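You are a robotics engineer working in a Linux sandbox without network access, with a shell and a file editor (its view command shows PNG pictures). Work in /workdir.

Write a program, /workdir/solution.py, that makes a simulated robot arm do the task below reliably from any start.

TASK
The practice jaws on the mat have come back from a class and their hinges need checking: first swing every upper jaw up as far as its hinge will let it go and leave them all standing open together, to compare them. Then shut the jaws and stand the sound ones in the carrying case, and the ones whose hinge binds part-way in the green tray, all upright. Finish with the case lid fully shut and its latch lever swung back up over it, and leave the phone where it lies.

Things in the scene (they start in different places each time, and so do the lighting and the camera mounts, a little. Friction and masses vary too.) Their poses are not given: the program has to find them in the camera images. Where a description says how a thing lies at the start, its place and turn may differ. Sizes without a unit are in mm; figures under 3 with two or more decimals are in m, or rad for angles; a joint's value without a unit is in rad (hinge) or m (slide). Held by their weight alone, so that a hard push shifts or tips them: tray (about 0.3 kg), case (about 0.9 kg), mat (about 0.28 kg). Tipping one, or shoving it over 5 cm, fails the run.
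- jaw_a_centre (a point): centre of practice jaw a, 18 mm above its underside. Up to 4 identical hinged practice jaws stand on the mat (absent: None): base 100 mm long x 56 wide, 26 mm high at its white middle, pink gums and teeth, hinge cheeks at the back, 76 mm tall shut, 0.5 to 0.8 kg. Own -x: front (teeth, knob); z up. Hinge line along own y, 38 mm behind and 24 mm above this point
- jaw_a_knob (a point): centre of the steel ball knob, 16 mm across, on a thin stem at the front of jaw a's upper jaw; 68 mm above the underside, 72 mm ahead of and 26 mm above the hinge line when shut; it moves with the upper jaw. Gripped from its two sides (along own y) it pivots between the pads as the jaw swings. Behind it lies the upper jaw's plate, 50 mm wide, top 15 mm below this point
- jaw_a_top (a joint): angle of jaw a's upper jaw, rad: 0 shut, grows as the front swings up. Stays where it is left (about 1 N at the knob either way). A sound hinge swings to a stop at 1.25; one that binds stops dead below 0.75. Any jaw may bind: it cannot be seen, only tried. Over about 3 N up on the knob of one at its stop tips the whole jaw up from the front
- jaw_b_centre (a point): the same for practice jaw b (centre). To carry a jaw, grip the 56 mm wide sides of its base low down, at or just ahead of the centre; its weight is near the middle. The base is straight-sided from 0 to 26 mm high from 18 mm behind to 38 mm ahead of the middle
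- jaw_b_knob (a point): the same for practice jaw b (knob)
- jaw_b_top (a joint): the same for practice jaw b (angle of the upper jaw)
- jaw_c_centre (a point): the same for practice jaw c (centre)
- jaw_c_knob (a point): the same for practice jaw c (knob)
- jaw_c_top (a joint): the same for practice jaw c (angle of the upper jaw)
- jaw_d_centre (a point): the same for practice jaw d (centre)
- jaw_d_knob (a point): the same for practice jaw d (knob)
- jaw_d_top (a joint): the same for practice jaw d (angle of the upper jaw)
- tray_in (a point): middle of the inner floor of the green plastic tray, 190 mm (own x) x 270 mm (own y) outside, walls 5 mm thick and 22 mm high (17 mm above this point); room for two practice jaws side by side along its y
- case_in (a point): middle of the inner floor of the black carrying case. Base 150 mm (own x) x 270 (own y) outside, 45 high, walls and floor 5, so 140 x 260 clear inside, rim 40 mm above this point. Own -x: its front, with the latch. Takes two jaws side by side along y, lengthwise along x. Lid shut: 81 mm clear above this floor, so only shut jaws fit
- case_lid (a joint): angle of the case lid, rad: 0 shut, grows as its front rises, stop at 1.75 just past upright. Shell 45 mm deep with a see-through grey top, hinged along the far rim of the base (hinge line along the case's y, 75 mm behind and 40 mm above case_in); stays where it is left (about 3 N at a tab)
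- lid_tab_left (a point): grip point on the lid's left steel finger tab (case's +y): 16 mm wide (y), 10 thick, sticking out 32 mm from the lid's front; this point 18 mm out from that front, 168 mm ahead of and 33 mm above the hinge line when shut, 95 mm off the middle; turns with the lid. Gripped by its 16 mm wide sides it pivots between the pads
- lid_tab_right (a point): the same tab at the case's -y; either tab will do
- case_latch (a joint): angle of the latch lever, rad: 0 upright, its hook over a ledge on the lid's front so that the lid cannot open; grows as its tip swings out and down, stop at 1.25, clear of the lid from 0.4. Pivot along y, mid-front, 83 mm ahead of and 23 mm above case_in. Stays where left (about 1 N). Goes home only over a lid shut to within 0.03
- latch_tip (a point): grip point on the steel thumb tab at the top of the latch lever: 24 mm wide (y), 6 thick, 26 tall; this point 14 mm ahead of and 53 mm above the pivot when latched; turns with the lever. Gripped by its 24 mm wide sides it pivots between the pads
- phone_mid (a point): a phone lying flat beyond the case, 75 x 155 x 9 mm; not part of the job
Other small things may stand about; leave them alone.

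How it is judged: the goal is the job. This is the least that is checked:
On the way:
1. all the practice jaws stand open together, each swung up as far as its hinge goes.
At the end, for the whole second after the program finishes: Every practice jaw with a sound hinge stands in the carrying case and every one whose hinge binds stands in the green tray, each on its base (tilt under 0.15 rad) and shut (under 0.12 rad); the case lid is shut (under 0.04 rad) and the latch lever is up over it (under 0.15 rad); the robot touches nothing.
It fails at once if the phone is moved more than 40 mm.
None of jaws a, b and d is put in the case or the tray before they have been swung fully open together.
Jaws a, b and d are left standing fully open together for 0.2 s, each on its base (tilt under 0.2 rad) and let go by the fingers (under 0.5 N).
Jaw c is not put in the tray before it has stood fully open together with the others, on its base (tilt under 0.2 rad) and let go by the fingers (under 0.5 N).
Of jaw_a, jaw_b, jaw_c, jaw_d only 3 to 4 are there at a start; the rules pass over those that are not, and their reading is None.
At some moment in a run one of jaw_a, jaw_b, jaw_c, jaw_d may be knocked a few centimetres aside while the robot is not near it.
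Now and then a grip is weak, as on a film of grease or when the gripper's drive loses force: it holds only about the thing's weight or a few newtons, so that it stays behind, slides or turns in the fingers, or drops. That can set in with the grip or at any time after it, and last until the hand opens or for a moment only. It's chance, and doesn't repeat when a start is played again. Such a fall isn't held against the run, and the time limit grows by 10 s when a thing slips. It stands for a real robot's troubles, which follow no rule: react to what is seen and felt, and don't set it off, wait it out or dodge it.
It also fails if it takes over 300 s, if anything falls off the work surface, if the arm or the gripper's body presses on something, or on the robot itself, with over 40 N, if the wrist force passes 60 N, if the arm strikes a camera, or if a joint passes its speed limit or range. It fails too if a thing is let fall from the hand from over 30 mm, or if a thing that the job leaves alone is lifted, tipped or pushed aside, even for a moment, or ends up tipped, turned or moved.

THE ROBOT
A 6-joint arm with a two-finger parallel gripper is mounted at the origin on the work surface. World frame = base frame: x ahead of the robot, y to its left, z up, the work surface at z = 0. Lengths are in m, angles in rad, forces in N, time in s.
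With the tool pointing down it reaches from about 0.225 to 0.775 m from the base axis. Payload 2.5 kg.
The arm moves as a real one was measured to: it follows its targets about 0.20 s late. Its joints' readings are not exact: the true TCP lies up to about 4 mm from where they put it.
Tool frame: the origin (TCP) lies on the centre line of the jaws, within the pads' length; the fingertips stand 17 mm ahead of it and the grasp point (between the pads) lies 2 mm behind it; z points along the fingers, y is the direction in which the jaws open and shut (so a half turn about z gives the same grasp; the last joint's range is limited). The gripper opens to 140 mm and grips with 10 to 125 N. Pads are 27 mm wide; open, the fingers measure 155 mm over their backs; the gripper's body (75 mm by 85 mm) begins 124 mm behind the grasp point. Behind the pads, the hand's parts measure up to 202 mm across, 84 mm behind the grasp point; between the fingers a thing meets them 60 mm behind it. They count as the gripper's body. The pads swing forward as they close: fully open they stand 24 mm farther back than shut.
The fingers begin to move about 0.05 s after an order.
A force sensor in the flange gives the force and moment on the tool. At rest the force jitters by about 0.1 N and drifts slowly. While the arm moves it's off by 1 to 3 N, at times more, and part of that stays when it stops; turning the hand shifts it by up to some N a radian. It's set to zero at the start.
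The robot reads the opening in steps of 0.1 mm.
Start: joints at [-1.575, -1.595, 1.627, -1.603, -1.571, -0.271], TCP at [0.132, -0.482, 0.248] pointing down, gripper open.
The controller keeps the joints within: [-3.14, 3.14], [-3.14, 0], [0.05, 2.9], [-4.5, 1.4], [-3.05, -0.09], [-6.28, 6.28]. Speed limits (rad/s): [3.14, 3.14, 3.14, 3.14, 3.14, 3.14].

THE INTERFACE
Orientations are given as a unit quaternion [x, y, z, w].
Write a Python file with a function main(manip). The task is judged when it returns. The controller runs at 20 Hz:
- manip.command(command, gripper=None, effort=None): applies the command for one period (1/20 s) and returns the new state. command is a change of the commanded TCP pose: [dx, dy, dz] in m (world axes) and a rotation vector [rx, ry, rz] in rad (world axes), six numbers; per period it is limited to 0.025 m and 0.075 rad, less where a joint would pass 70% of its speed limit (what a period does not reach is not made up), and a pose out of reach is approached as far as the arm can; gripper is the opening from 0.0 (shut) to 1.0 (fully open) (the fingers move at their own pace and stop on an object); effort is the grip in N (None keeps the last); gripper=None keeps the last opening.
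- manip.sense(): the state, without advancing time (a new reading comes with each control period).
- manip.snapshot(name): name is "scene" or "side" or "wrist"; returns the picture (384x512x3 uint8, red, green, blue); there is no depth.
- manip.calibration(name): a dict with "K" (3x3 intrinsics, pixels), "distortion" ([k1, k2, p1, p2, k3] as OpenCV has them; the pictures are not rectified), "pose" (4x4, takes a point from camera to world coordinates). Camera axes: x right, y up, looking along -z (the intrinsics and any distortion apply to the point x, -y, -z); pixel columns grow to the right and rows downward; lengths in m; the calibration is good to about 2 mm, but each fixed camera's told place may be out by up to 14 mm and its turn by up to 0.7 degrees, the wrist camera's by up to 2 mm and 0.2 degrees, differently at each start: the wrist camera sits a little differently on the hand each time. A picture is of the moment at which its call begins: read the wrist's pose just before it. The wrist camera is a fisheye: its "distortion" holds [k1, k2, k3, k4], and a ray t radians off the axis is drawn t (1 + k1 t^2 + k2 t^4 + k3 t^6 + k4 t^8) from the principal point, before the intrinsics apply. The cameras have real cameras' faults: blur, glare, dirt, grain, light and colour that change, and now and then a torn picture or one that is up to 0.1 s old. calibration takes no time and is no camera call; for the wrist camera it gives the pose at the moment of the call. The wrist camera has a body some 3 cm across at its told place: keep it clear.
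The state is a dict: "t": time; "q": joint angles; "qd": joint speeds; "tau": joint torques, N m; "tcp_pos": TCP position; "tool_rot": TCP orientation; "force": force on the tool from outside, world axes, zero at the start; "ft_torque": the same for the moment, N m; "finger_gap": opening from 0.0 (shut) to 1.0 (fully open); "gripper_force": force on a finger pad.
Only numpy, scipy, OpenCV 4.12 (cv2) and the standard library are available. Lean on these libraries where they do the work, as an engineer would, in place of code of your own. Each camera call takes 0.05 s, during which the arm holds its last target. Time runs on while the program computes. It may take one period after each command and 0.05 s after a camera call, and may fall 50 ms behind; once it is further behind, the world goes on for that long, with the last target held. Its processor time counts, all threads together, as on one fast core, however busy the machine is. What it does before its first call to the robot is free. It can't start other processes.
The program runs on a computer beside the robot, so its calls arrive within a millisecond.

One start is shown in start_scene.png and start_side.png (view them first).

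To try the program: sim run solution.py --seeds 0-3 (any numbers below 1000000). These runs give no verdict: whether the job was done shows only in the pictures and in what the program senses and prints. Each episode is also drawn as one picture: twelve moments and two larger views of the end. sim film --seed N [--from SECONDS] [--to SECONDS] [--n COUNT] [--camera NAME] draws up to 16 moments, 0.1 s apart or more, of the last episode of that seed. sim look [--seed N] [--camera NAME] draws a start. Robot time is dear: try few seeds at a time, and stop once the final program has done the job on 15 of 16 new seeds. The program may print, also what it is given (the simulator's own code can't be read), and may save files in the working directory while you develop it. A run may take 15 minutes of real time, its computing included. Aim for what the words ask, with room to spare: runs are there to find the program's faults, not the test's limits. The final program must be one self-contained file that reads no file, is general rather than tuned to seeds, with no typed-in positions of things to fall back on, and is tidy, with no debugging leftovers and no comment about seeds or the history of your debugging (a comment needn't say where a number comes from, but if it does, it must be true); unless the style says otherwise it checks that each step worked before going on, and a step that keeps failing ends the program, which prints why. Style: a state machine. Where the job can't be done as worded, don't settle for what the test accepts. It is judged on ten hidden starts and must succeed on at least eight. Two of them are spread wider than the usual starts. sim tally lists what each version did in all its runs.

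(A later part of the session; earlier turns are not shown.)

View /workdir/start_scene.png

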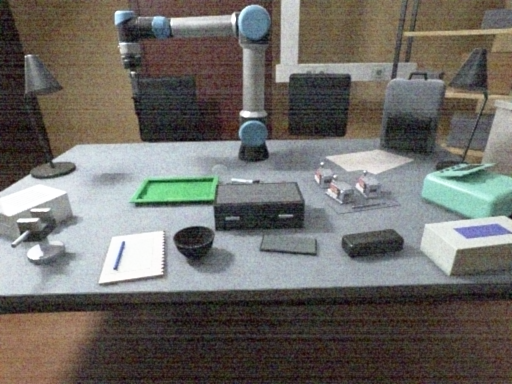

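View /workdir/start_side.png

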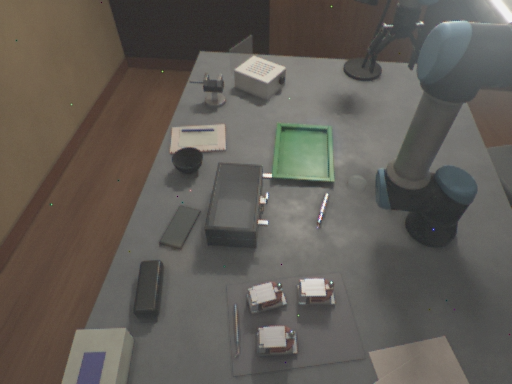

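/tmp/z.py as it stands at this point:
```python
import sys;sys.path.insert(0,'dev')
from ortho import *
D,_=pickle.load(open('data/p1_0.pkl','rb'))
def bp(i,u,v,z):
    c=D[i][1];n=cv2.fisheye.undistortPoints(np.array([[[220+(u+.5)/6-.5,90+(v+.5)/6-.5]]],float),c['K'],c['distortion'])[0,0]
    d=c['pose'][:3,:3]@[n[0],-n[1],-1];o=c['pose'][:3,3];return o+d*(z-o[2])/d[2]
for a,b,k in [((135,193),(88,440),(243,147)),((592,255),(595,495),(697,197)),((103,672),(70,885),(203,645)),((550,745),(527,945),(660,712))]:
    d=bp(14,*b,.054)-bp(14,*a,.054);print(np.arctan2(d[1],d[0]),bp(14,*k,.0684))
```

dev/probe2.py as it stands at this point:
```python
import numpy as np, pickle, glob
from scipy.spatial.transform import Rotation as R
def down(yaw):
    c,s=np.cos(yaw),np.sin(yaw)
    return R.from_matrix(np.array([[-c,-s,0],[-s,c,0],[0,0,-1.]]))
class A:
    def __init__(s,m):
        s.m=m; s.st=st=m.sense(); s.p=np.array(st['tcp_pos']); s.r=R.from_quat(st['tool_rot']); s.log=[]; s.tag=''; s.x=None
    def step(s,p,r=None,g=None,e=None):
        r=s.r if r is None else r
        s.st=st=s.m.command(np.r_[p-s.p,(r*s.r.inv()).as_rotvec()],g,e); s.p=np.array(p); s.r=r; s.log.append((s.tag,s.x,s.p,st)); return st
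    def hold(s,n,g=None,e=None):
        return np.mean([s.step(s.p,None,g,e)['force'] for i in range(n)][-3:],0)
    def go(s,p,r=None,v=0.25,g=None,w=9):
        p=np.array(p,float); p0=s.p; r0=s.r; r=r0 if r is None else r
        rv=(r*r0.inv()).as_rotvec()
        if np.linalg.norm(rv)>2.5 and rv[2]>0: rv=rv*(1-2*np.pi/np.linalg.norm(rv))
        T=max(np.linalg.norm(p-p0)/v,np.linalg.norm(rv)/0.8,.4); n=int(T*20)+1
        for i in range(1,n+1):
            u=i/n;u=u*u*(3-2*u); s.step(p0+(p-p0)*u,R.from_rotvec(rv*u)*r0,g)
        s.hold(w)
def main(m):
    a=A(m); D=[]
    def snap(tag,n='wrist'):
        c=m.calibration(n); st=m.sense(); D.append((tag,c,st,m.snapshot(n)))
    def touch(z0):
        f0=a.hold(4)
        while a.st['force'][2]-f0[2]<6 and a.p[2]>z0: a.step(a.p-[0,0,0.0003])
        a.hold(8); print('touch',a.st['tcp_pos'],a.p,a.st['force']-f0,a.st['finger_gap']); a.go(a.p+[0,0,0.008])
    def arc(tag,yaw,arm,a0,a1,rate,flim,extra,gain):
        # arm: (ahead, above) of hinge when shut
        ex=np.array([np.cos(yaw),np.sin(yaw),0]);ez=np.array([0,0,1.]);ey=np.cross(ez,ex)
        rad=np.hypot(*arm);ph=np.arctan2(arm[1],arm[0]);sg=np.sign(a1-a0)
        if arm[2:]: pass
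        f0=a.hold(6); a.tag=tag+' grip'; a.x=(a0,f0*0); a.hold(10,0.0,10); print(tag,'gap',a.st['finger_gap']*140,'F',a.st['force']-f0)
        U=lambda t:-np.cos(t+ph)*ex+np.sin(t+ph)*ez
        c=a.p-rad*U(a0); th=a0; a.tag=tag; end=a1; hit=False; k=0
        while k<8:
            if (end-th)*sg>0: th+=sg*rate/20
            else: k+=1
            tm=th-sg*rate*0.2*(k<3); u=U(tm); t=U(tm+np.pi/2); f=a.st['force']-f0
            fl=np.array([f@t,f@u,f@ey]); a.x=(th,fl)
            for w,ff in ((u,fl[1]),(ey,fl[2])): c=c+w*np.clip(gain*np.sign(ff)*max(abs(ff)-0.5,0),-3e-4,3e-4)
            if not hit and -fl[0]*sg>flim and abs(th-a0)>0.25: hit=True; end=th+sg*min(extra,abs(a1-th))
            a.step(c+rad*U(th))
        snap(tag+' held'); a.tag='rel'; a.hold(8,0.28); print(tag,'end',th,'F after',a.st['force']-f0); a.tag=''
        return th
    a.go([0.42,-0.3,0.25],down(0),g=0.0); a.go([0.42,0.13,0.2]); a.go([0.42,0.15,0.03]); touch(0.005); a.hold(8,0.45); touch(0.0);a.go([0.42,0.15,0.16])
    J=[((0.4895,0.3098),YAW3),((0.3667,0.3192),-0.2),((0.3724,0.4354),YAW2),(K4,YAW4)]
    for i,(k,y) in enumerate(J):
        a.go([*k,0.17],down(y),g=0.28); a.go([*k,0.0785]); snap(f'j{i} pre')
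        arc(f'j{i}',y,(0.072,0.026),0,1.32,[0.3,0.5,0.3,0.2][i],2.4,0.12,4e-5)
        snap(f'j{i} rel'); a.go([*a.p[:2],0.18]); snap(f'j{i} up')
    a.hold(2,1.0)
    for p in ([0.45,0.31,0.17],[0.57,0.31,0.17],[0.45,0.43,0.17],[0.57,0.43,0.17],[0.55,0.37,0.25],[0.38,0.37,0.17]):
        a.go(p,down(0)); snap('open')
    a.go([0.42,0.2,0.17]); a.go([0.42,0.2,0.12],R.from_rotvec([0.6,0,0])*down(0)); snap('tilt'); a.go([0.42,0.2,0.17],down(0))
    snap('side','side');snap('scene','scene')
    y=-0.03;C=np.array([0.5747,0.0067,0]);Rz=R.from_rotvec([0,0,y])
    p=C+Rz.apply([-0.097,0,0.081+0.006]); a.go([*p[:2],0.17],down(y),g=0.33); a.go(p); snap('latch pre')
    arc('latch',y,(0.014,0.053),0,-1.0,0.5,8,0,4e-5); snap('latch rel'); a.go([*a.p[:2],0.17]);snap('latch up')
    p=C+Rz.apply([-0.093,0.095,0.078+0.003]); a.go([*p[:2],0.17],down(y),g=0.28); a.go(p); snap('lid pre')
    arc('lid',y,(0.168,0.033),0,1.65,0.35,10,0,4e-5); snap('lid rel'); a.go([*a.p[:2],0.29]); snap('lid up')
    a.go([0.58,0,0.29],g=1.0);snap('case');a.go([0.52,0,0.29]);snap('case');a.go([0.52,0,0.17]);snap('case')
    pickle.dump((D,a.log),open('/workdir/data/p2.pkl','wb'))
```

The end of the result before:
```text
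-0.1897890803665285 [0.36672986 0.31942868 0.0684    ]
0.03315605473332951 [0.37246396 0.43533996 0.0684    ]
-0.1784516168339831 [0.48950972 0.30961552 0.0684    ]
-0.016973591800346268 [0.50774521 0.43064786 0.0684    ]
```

```bash
cd /workdir; sed -i 's/YAW3/-0.185/;s/YAW2/0.02/;s/YAW4/-0.02/;s/K4/(0.5077,0.4306)/' dev/probe2.py; sim run dev/probe2.py --seeds 1
cat > dev/plot.py <<'E'
import cv2,numpy as np
def plot(series,w=900,h=260,ylim=(-8,8),title=''):
    im=np.full((h,w,3),255,np.uint8);n=len(series[0])
    Y=lambda y:int(h-(y-ylim[0])/(ylim[1]-ylim[0])*h)
    for y in range(int(ylim[0]),int(ylim[1])+1): cv2.line(im,(0,Y(y)),(w,Y(y)),(120,)*3 if y==0 else (225,)*3)
    for s,c in zip(series,[(0,0,255),(0,160,0),(255,0,0),(0,0,0),(200,0,200),(0,160,200)]):
        cv2.polylines(im,[np.array([(int(i*w/n),Y(np.clip(v,-99,99))) for i,v in enumerate(s)])],False,c,1,cv2.LINE_AA)
    cv2.putText(im,title,(5,15),0,.5,(0,0,0));cv2.rectangle(im,(0,0),(w-1,h-1),(0,0,0));return im
def grid(ims,n):
    ims=list(ims)
    while len(ims)%n: ims.append(ims[0]*0)
    return np.vstack([np.hstack(ims[i:i+n]) for i in range(0,len(ims),n)])
E
cat > /tmp/z.py <<'E'
import sys;sys.path.insert(0,'dev')
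from plot import *;import pickle
D,L=pickle.load(open('data/p2.pkl','rb'));ims=[]
for t in ('j0','j1','j2','j3','latch','lid'):
    x=[l[1] for l in L if l[0]==t];F=np.array([a[1] for a in x]);ims.append(plot([-F[:,0],F[:,1],F[:,2],[a[0]*5 for a in x]],h=400,title=f'{t} n={len(x)} red resist, green radial, blue side'))
cv2.imwrite('/tmp/a.png',grid(ims,2))
print([(i,d[0]) for i,d in enumerate(D)])
cv2.imwrite('/tmp/b.png',grid([d[3][:,:,::-1] for d in D[16:]],4))
E
python3 /tmp/z.py
```

View /tmp/a.png

View /tmp/b.png

```text
seed 1: ran (72.9 s)
  peaks (forces smoothed over 0.04 s; joint_speed as a share of its limit): {'wrist_N': 40.43, 'joint_speed': 0.52}
  printed:
    touch [0.42013859 0.15001657 0.01486279] [0.42   0.15   0.0138] [-16.68020783  -2.0728414   36.63662195] 0.0
    touch [0.42019352 0.14990246 0.0116158 ] [0.42   0.15   0.0107] [-13.96052584   0.3277576   31.25421317] 0.4501928571428571
    j0 gap 14.303999999999997 F [ 0.19928301  1.77563929 -0.40212184]
    j0 end 0.4800000000000003 F after [-0.28292897 -0.27453224 -1.05196625]
    j1 gap 14.303999999999997 F [ 0.49251937  2.14786499 -0.75387272]
    j1 end 0.4000000000000001 F after [-0.21299931  0.12421618 -0.5882039 ]
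    j2 gap 14.303999999999997 F [-0.57562437  2.13696632 -0.10612379]
    j2 end 0.6600000000000005 F after [-0.71565755 -0.01663511 -0.19339957]
    j3 gap 14.303999999999997 F [-0.58001671 -0.57016041  0.39704838]
    j3 end 0.7600000000000005 F after [-0.38326023 -0.07175403 -0.52181289]
    latch gap 23.243999999999993 F [-0.70112395  4.06655429  3.4870603 ]
    latch end -1.0000000000000004 F after [0.22669316 0.49254735 0.28564746]
    lid gap 15.347 F [-0.62105461  2.36682476  1.94544397]
    lid end 1.6625000000000016 F after [-0.38447093 -0.11057072 -0.237264  ]
seed 1 drawn, picture: /workdir/pics/film_8_1.png
1 run
[(0, 'j0 pre'), (1, 'j0 held'), (2, 'j0 rel'), (3, 'j0 up'), (4, 'j1 pre'), (5, 'j1 held'), (6, 'j1 rel'), (7, 'j1 up'), (8, 'j2 pre'), (9, 'j2 held'), (10, 'j2 rel'), (11, 'j2 up'), (12, 'j3 pre'), (13, 'j3 held'), (14, 'j3 rel'), (15, 'j3 up'), (16, 'open'), (17, 'open'), (18, 'open'), (19, 'open'), (20, 'open'), (21, 'open'), (22, 'tilt'), (23, 'side'), (24, 'scene'), (25, 'latch pre'), (26, 'latch held'), (27, 'latch rel'), (28, 'latch up'), (29, 'lid pre'), (30, 'lid held'), (31, 'lid rel'), (32, 'lid up'), (33, 'case'), (34, 'case'), (35, 'case')]
```

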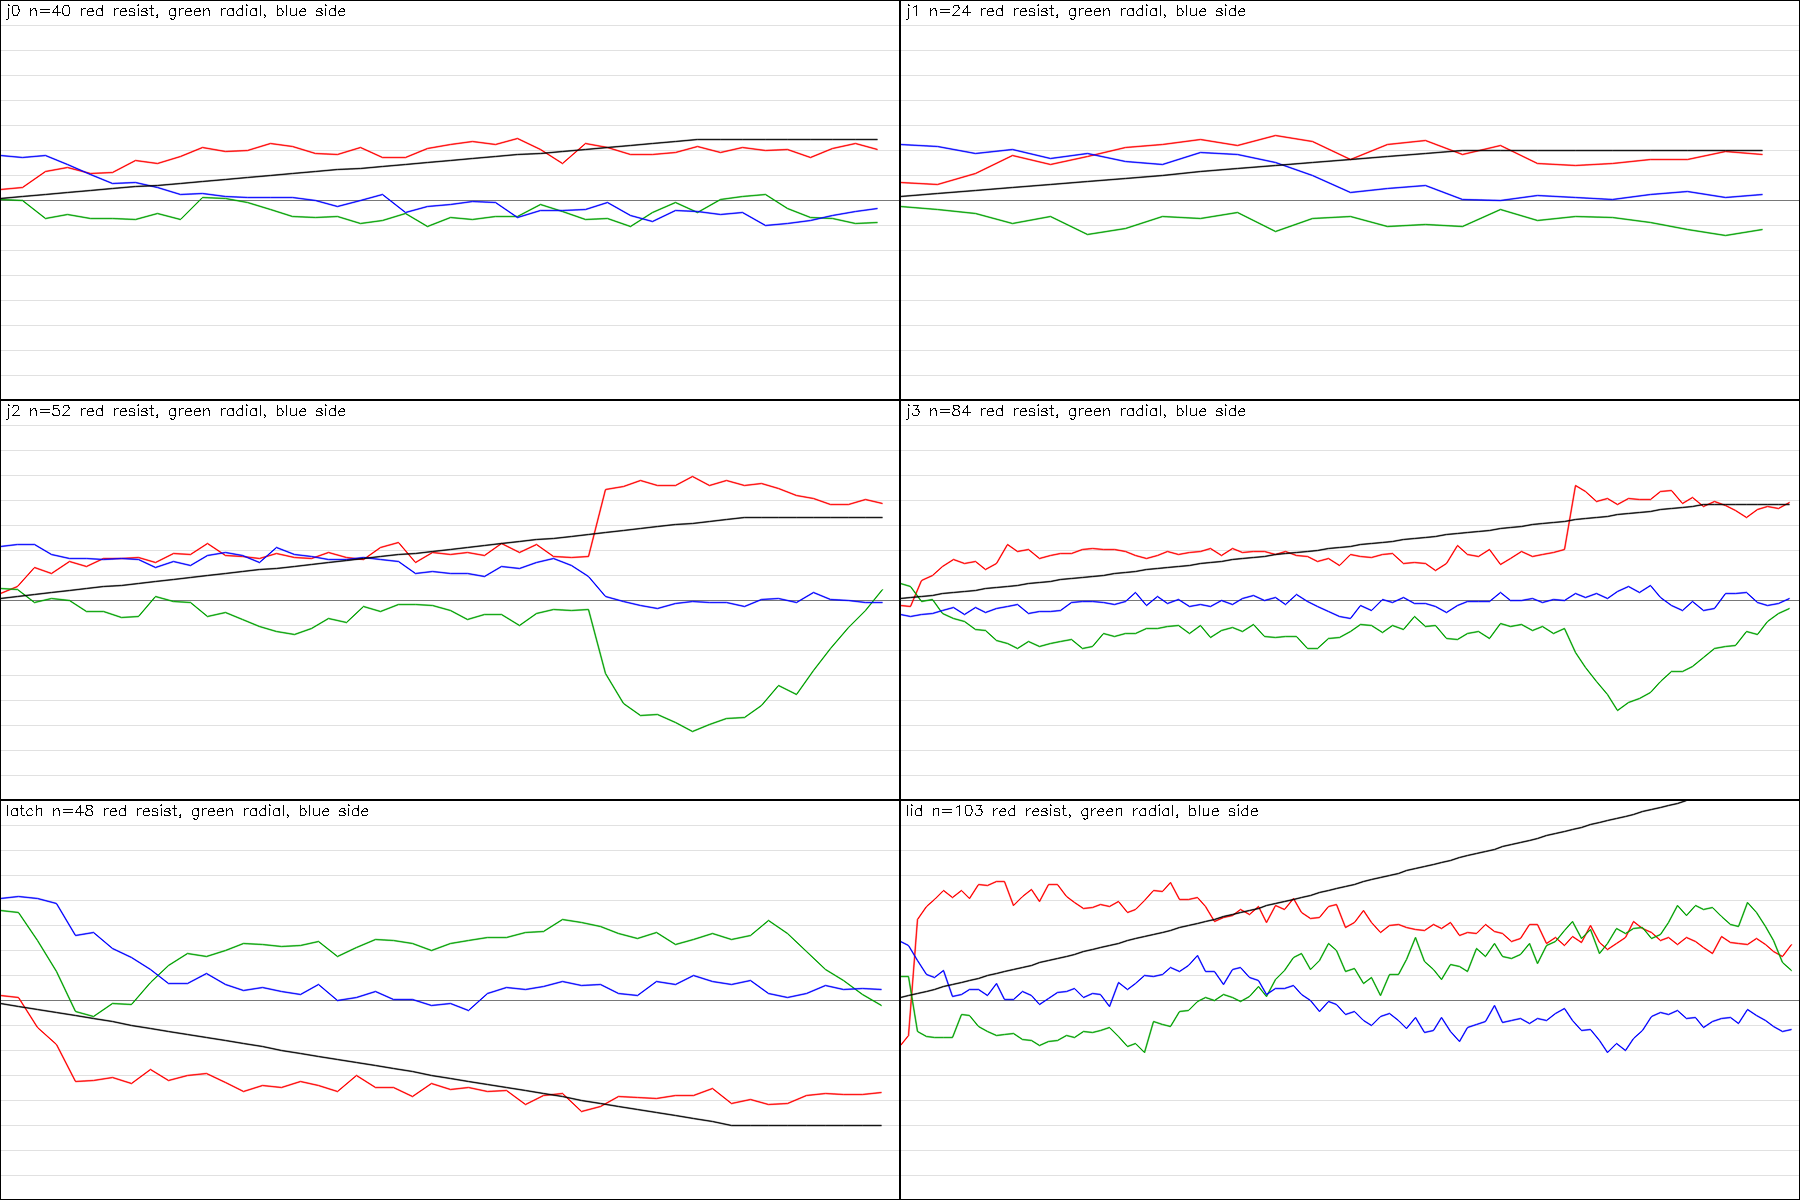

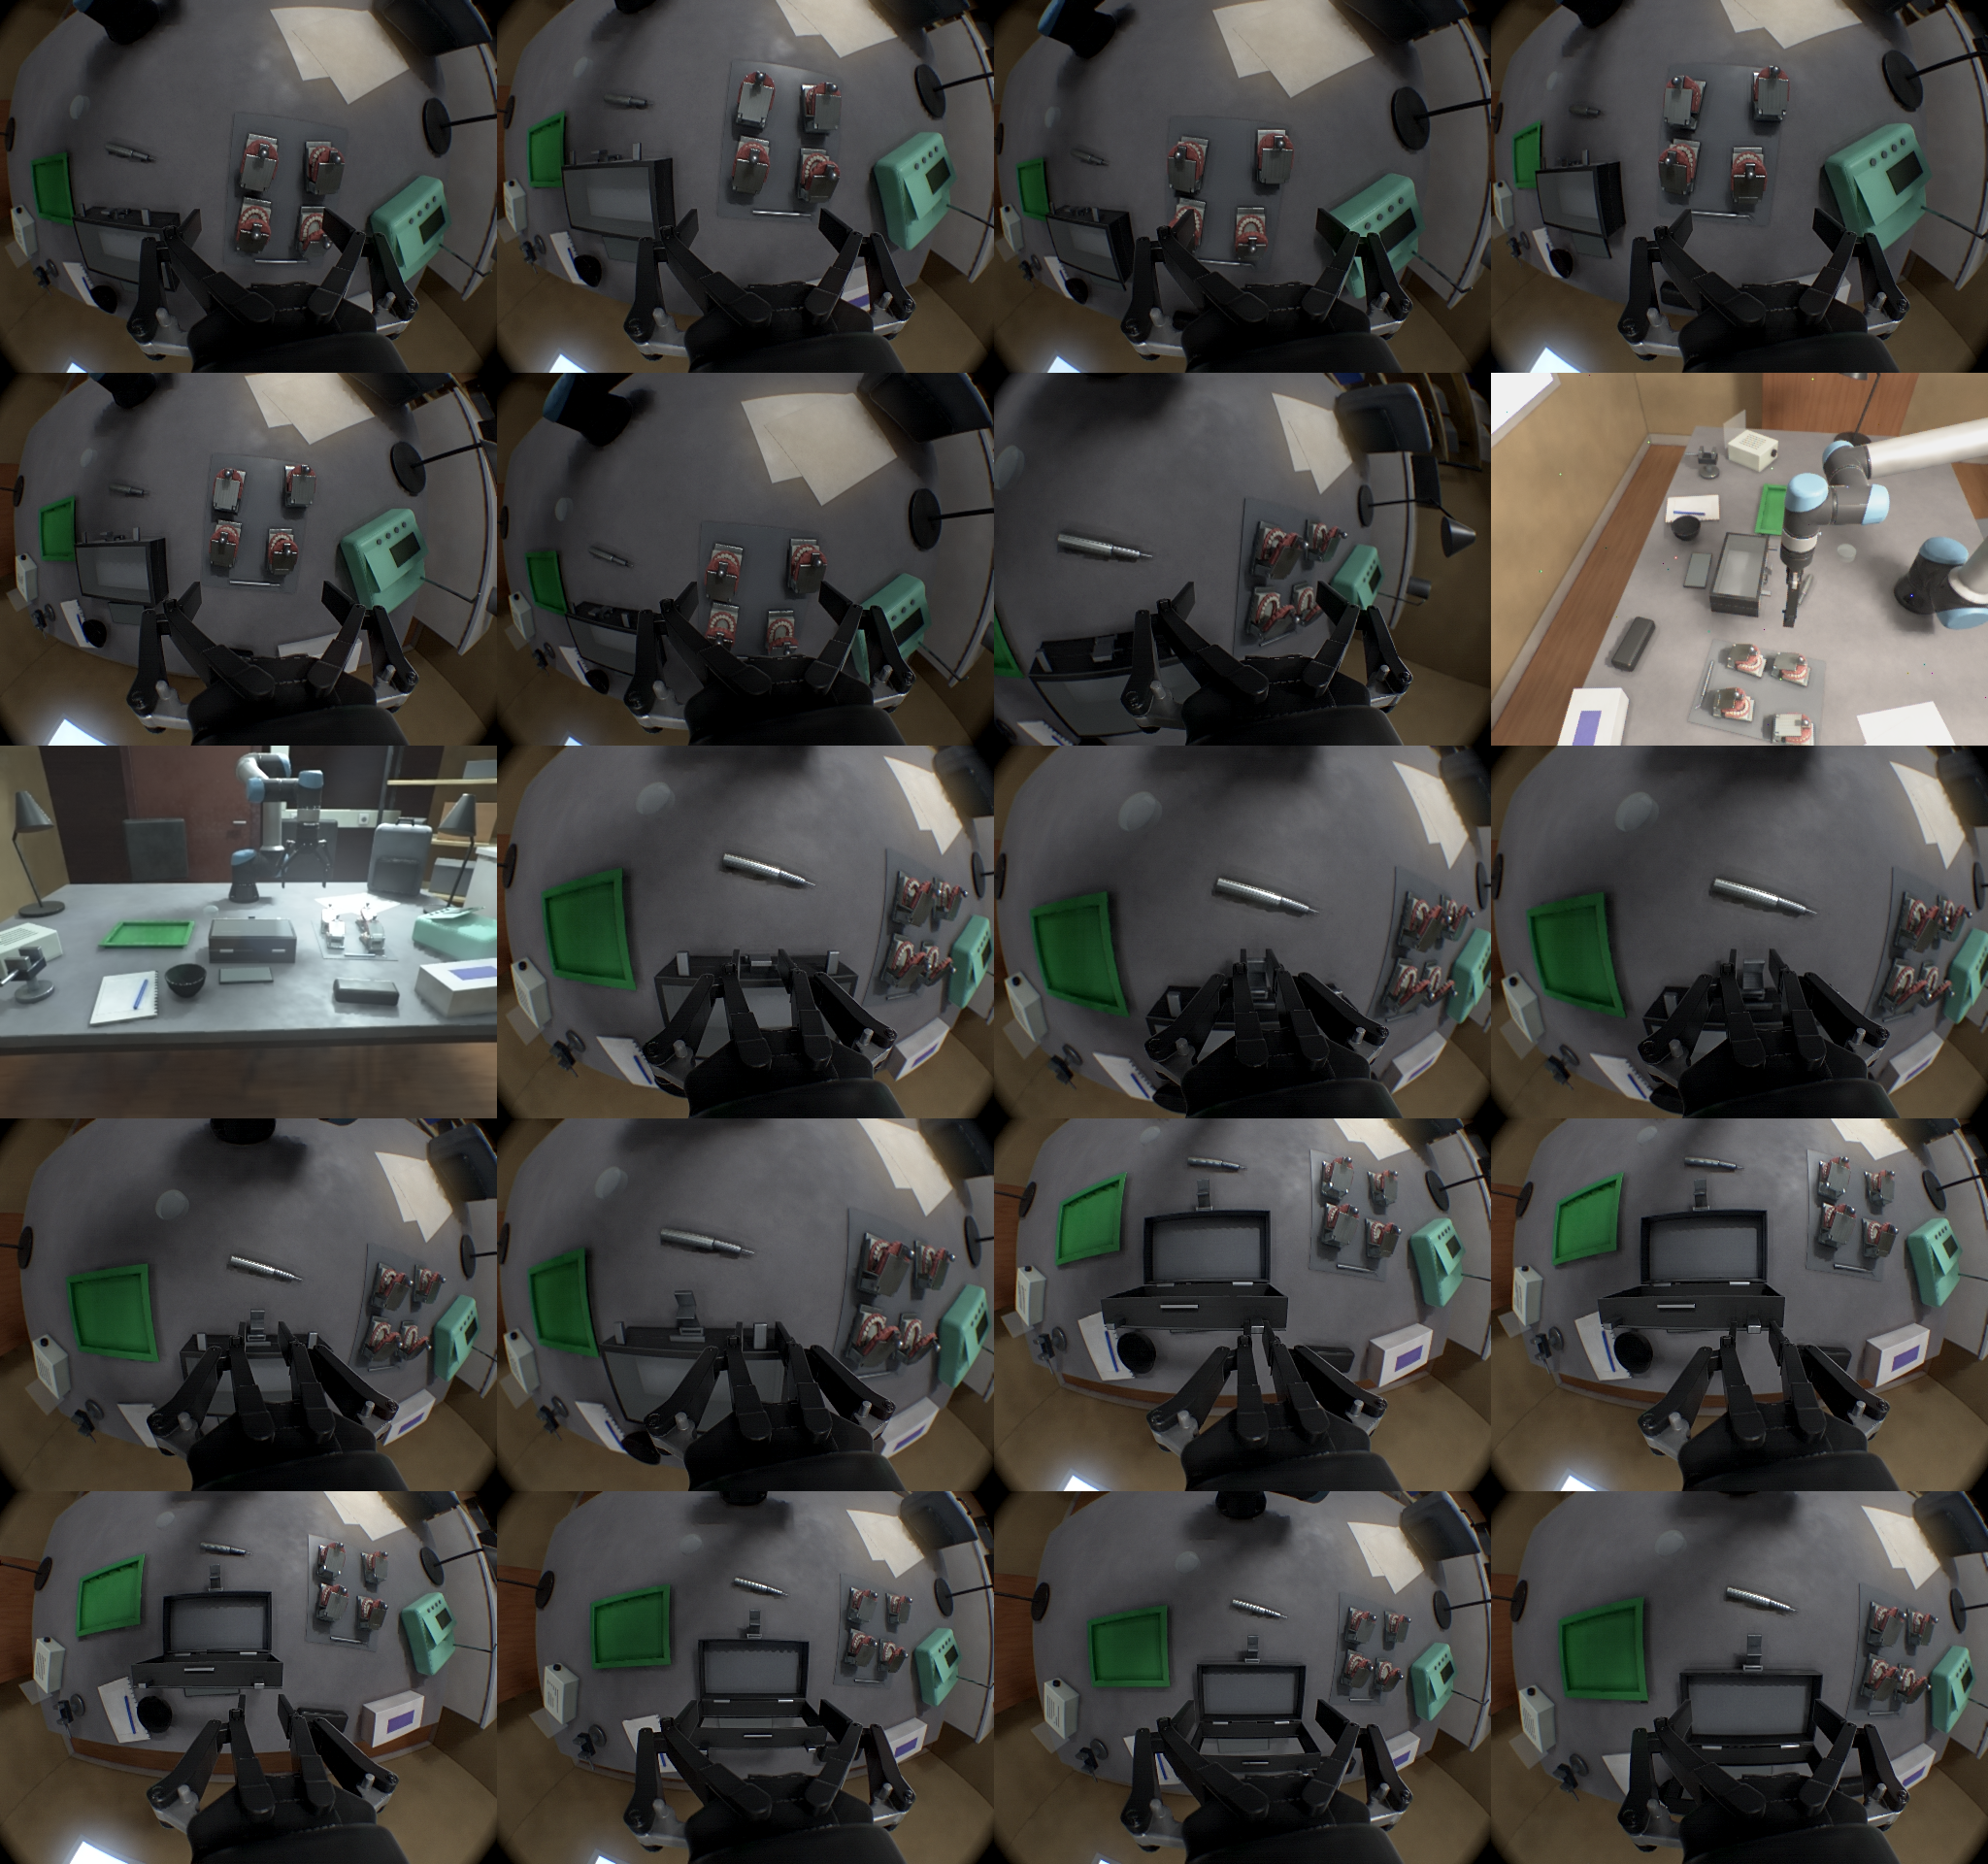

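```bash
cd /workdir; cat > /tmp/z.py <<'E'
import sys;sys.path.insert(0,'dev')
from plot import *;import pickle
D,L=pickle.load(open('data/p2.pkl','rb'))
def z(i,x0,y0,w,h,f,g=0.65):
    im=(255*(D[i][3]/255.)**g).astype(np.uint8)
    return cv2.resize(im[y0:y0+h,x0:x0+w,::-1],None,fx=f,fy=f,interpolation=cv2.INTER_CUBIC)
cv2.imwrite('/tmp/a.png',grid([z(18,165,115,150,170,4),z(19,160,55,150,170,4),z(22,240,130,150,170,4),z(13,190,120,150,170,4),z(12,190,130,150,170,4),z(21,200,140,150,170,4)],3))
cv2.imwrite('/tmp/b.png',grid([z(31,90,50,230,180,4,.5),z(33,150,100,230,180,4,.5),z(35,160,110,230,180,4,.5),z(29,90,140,230,180,4,.5)],2))
E
python3 /tmp/z.py
```

View /tmp/a.png

View /tmp/b.png

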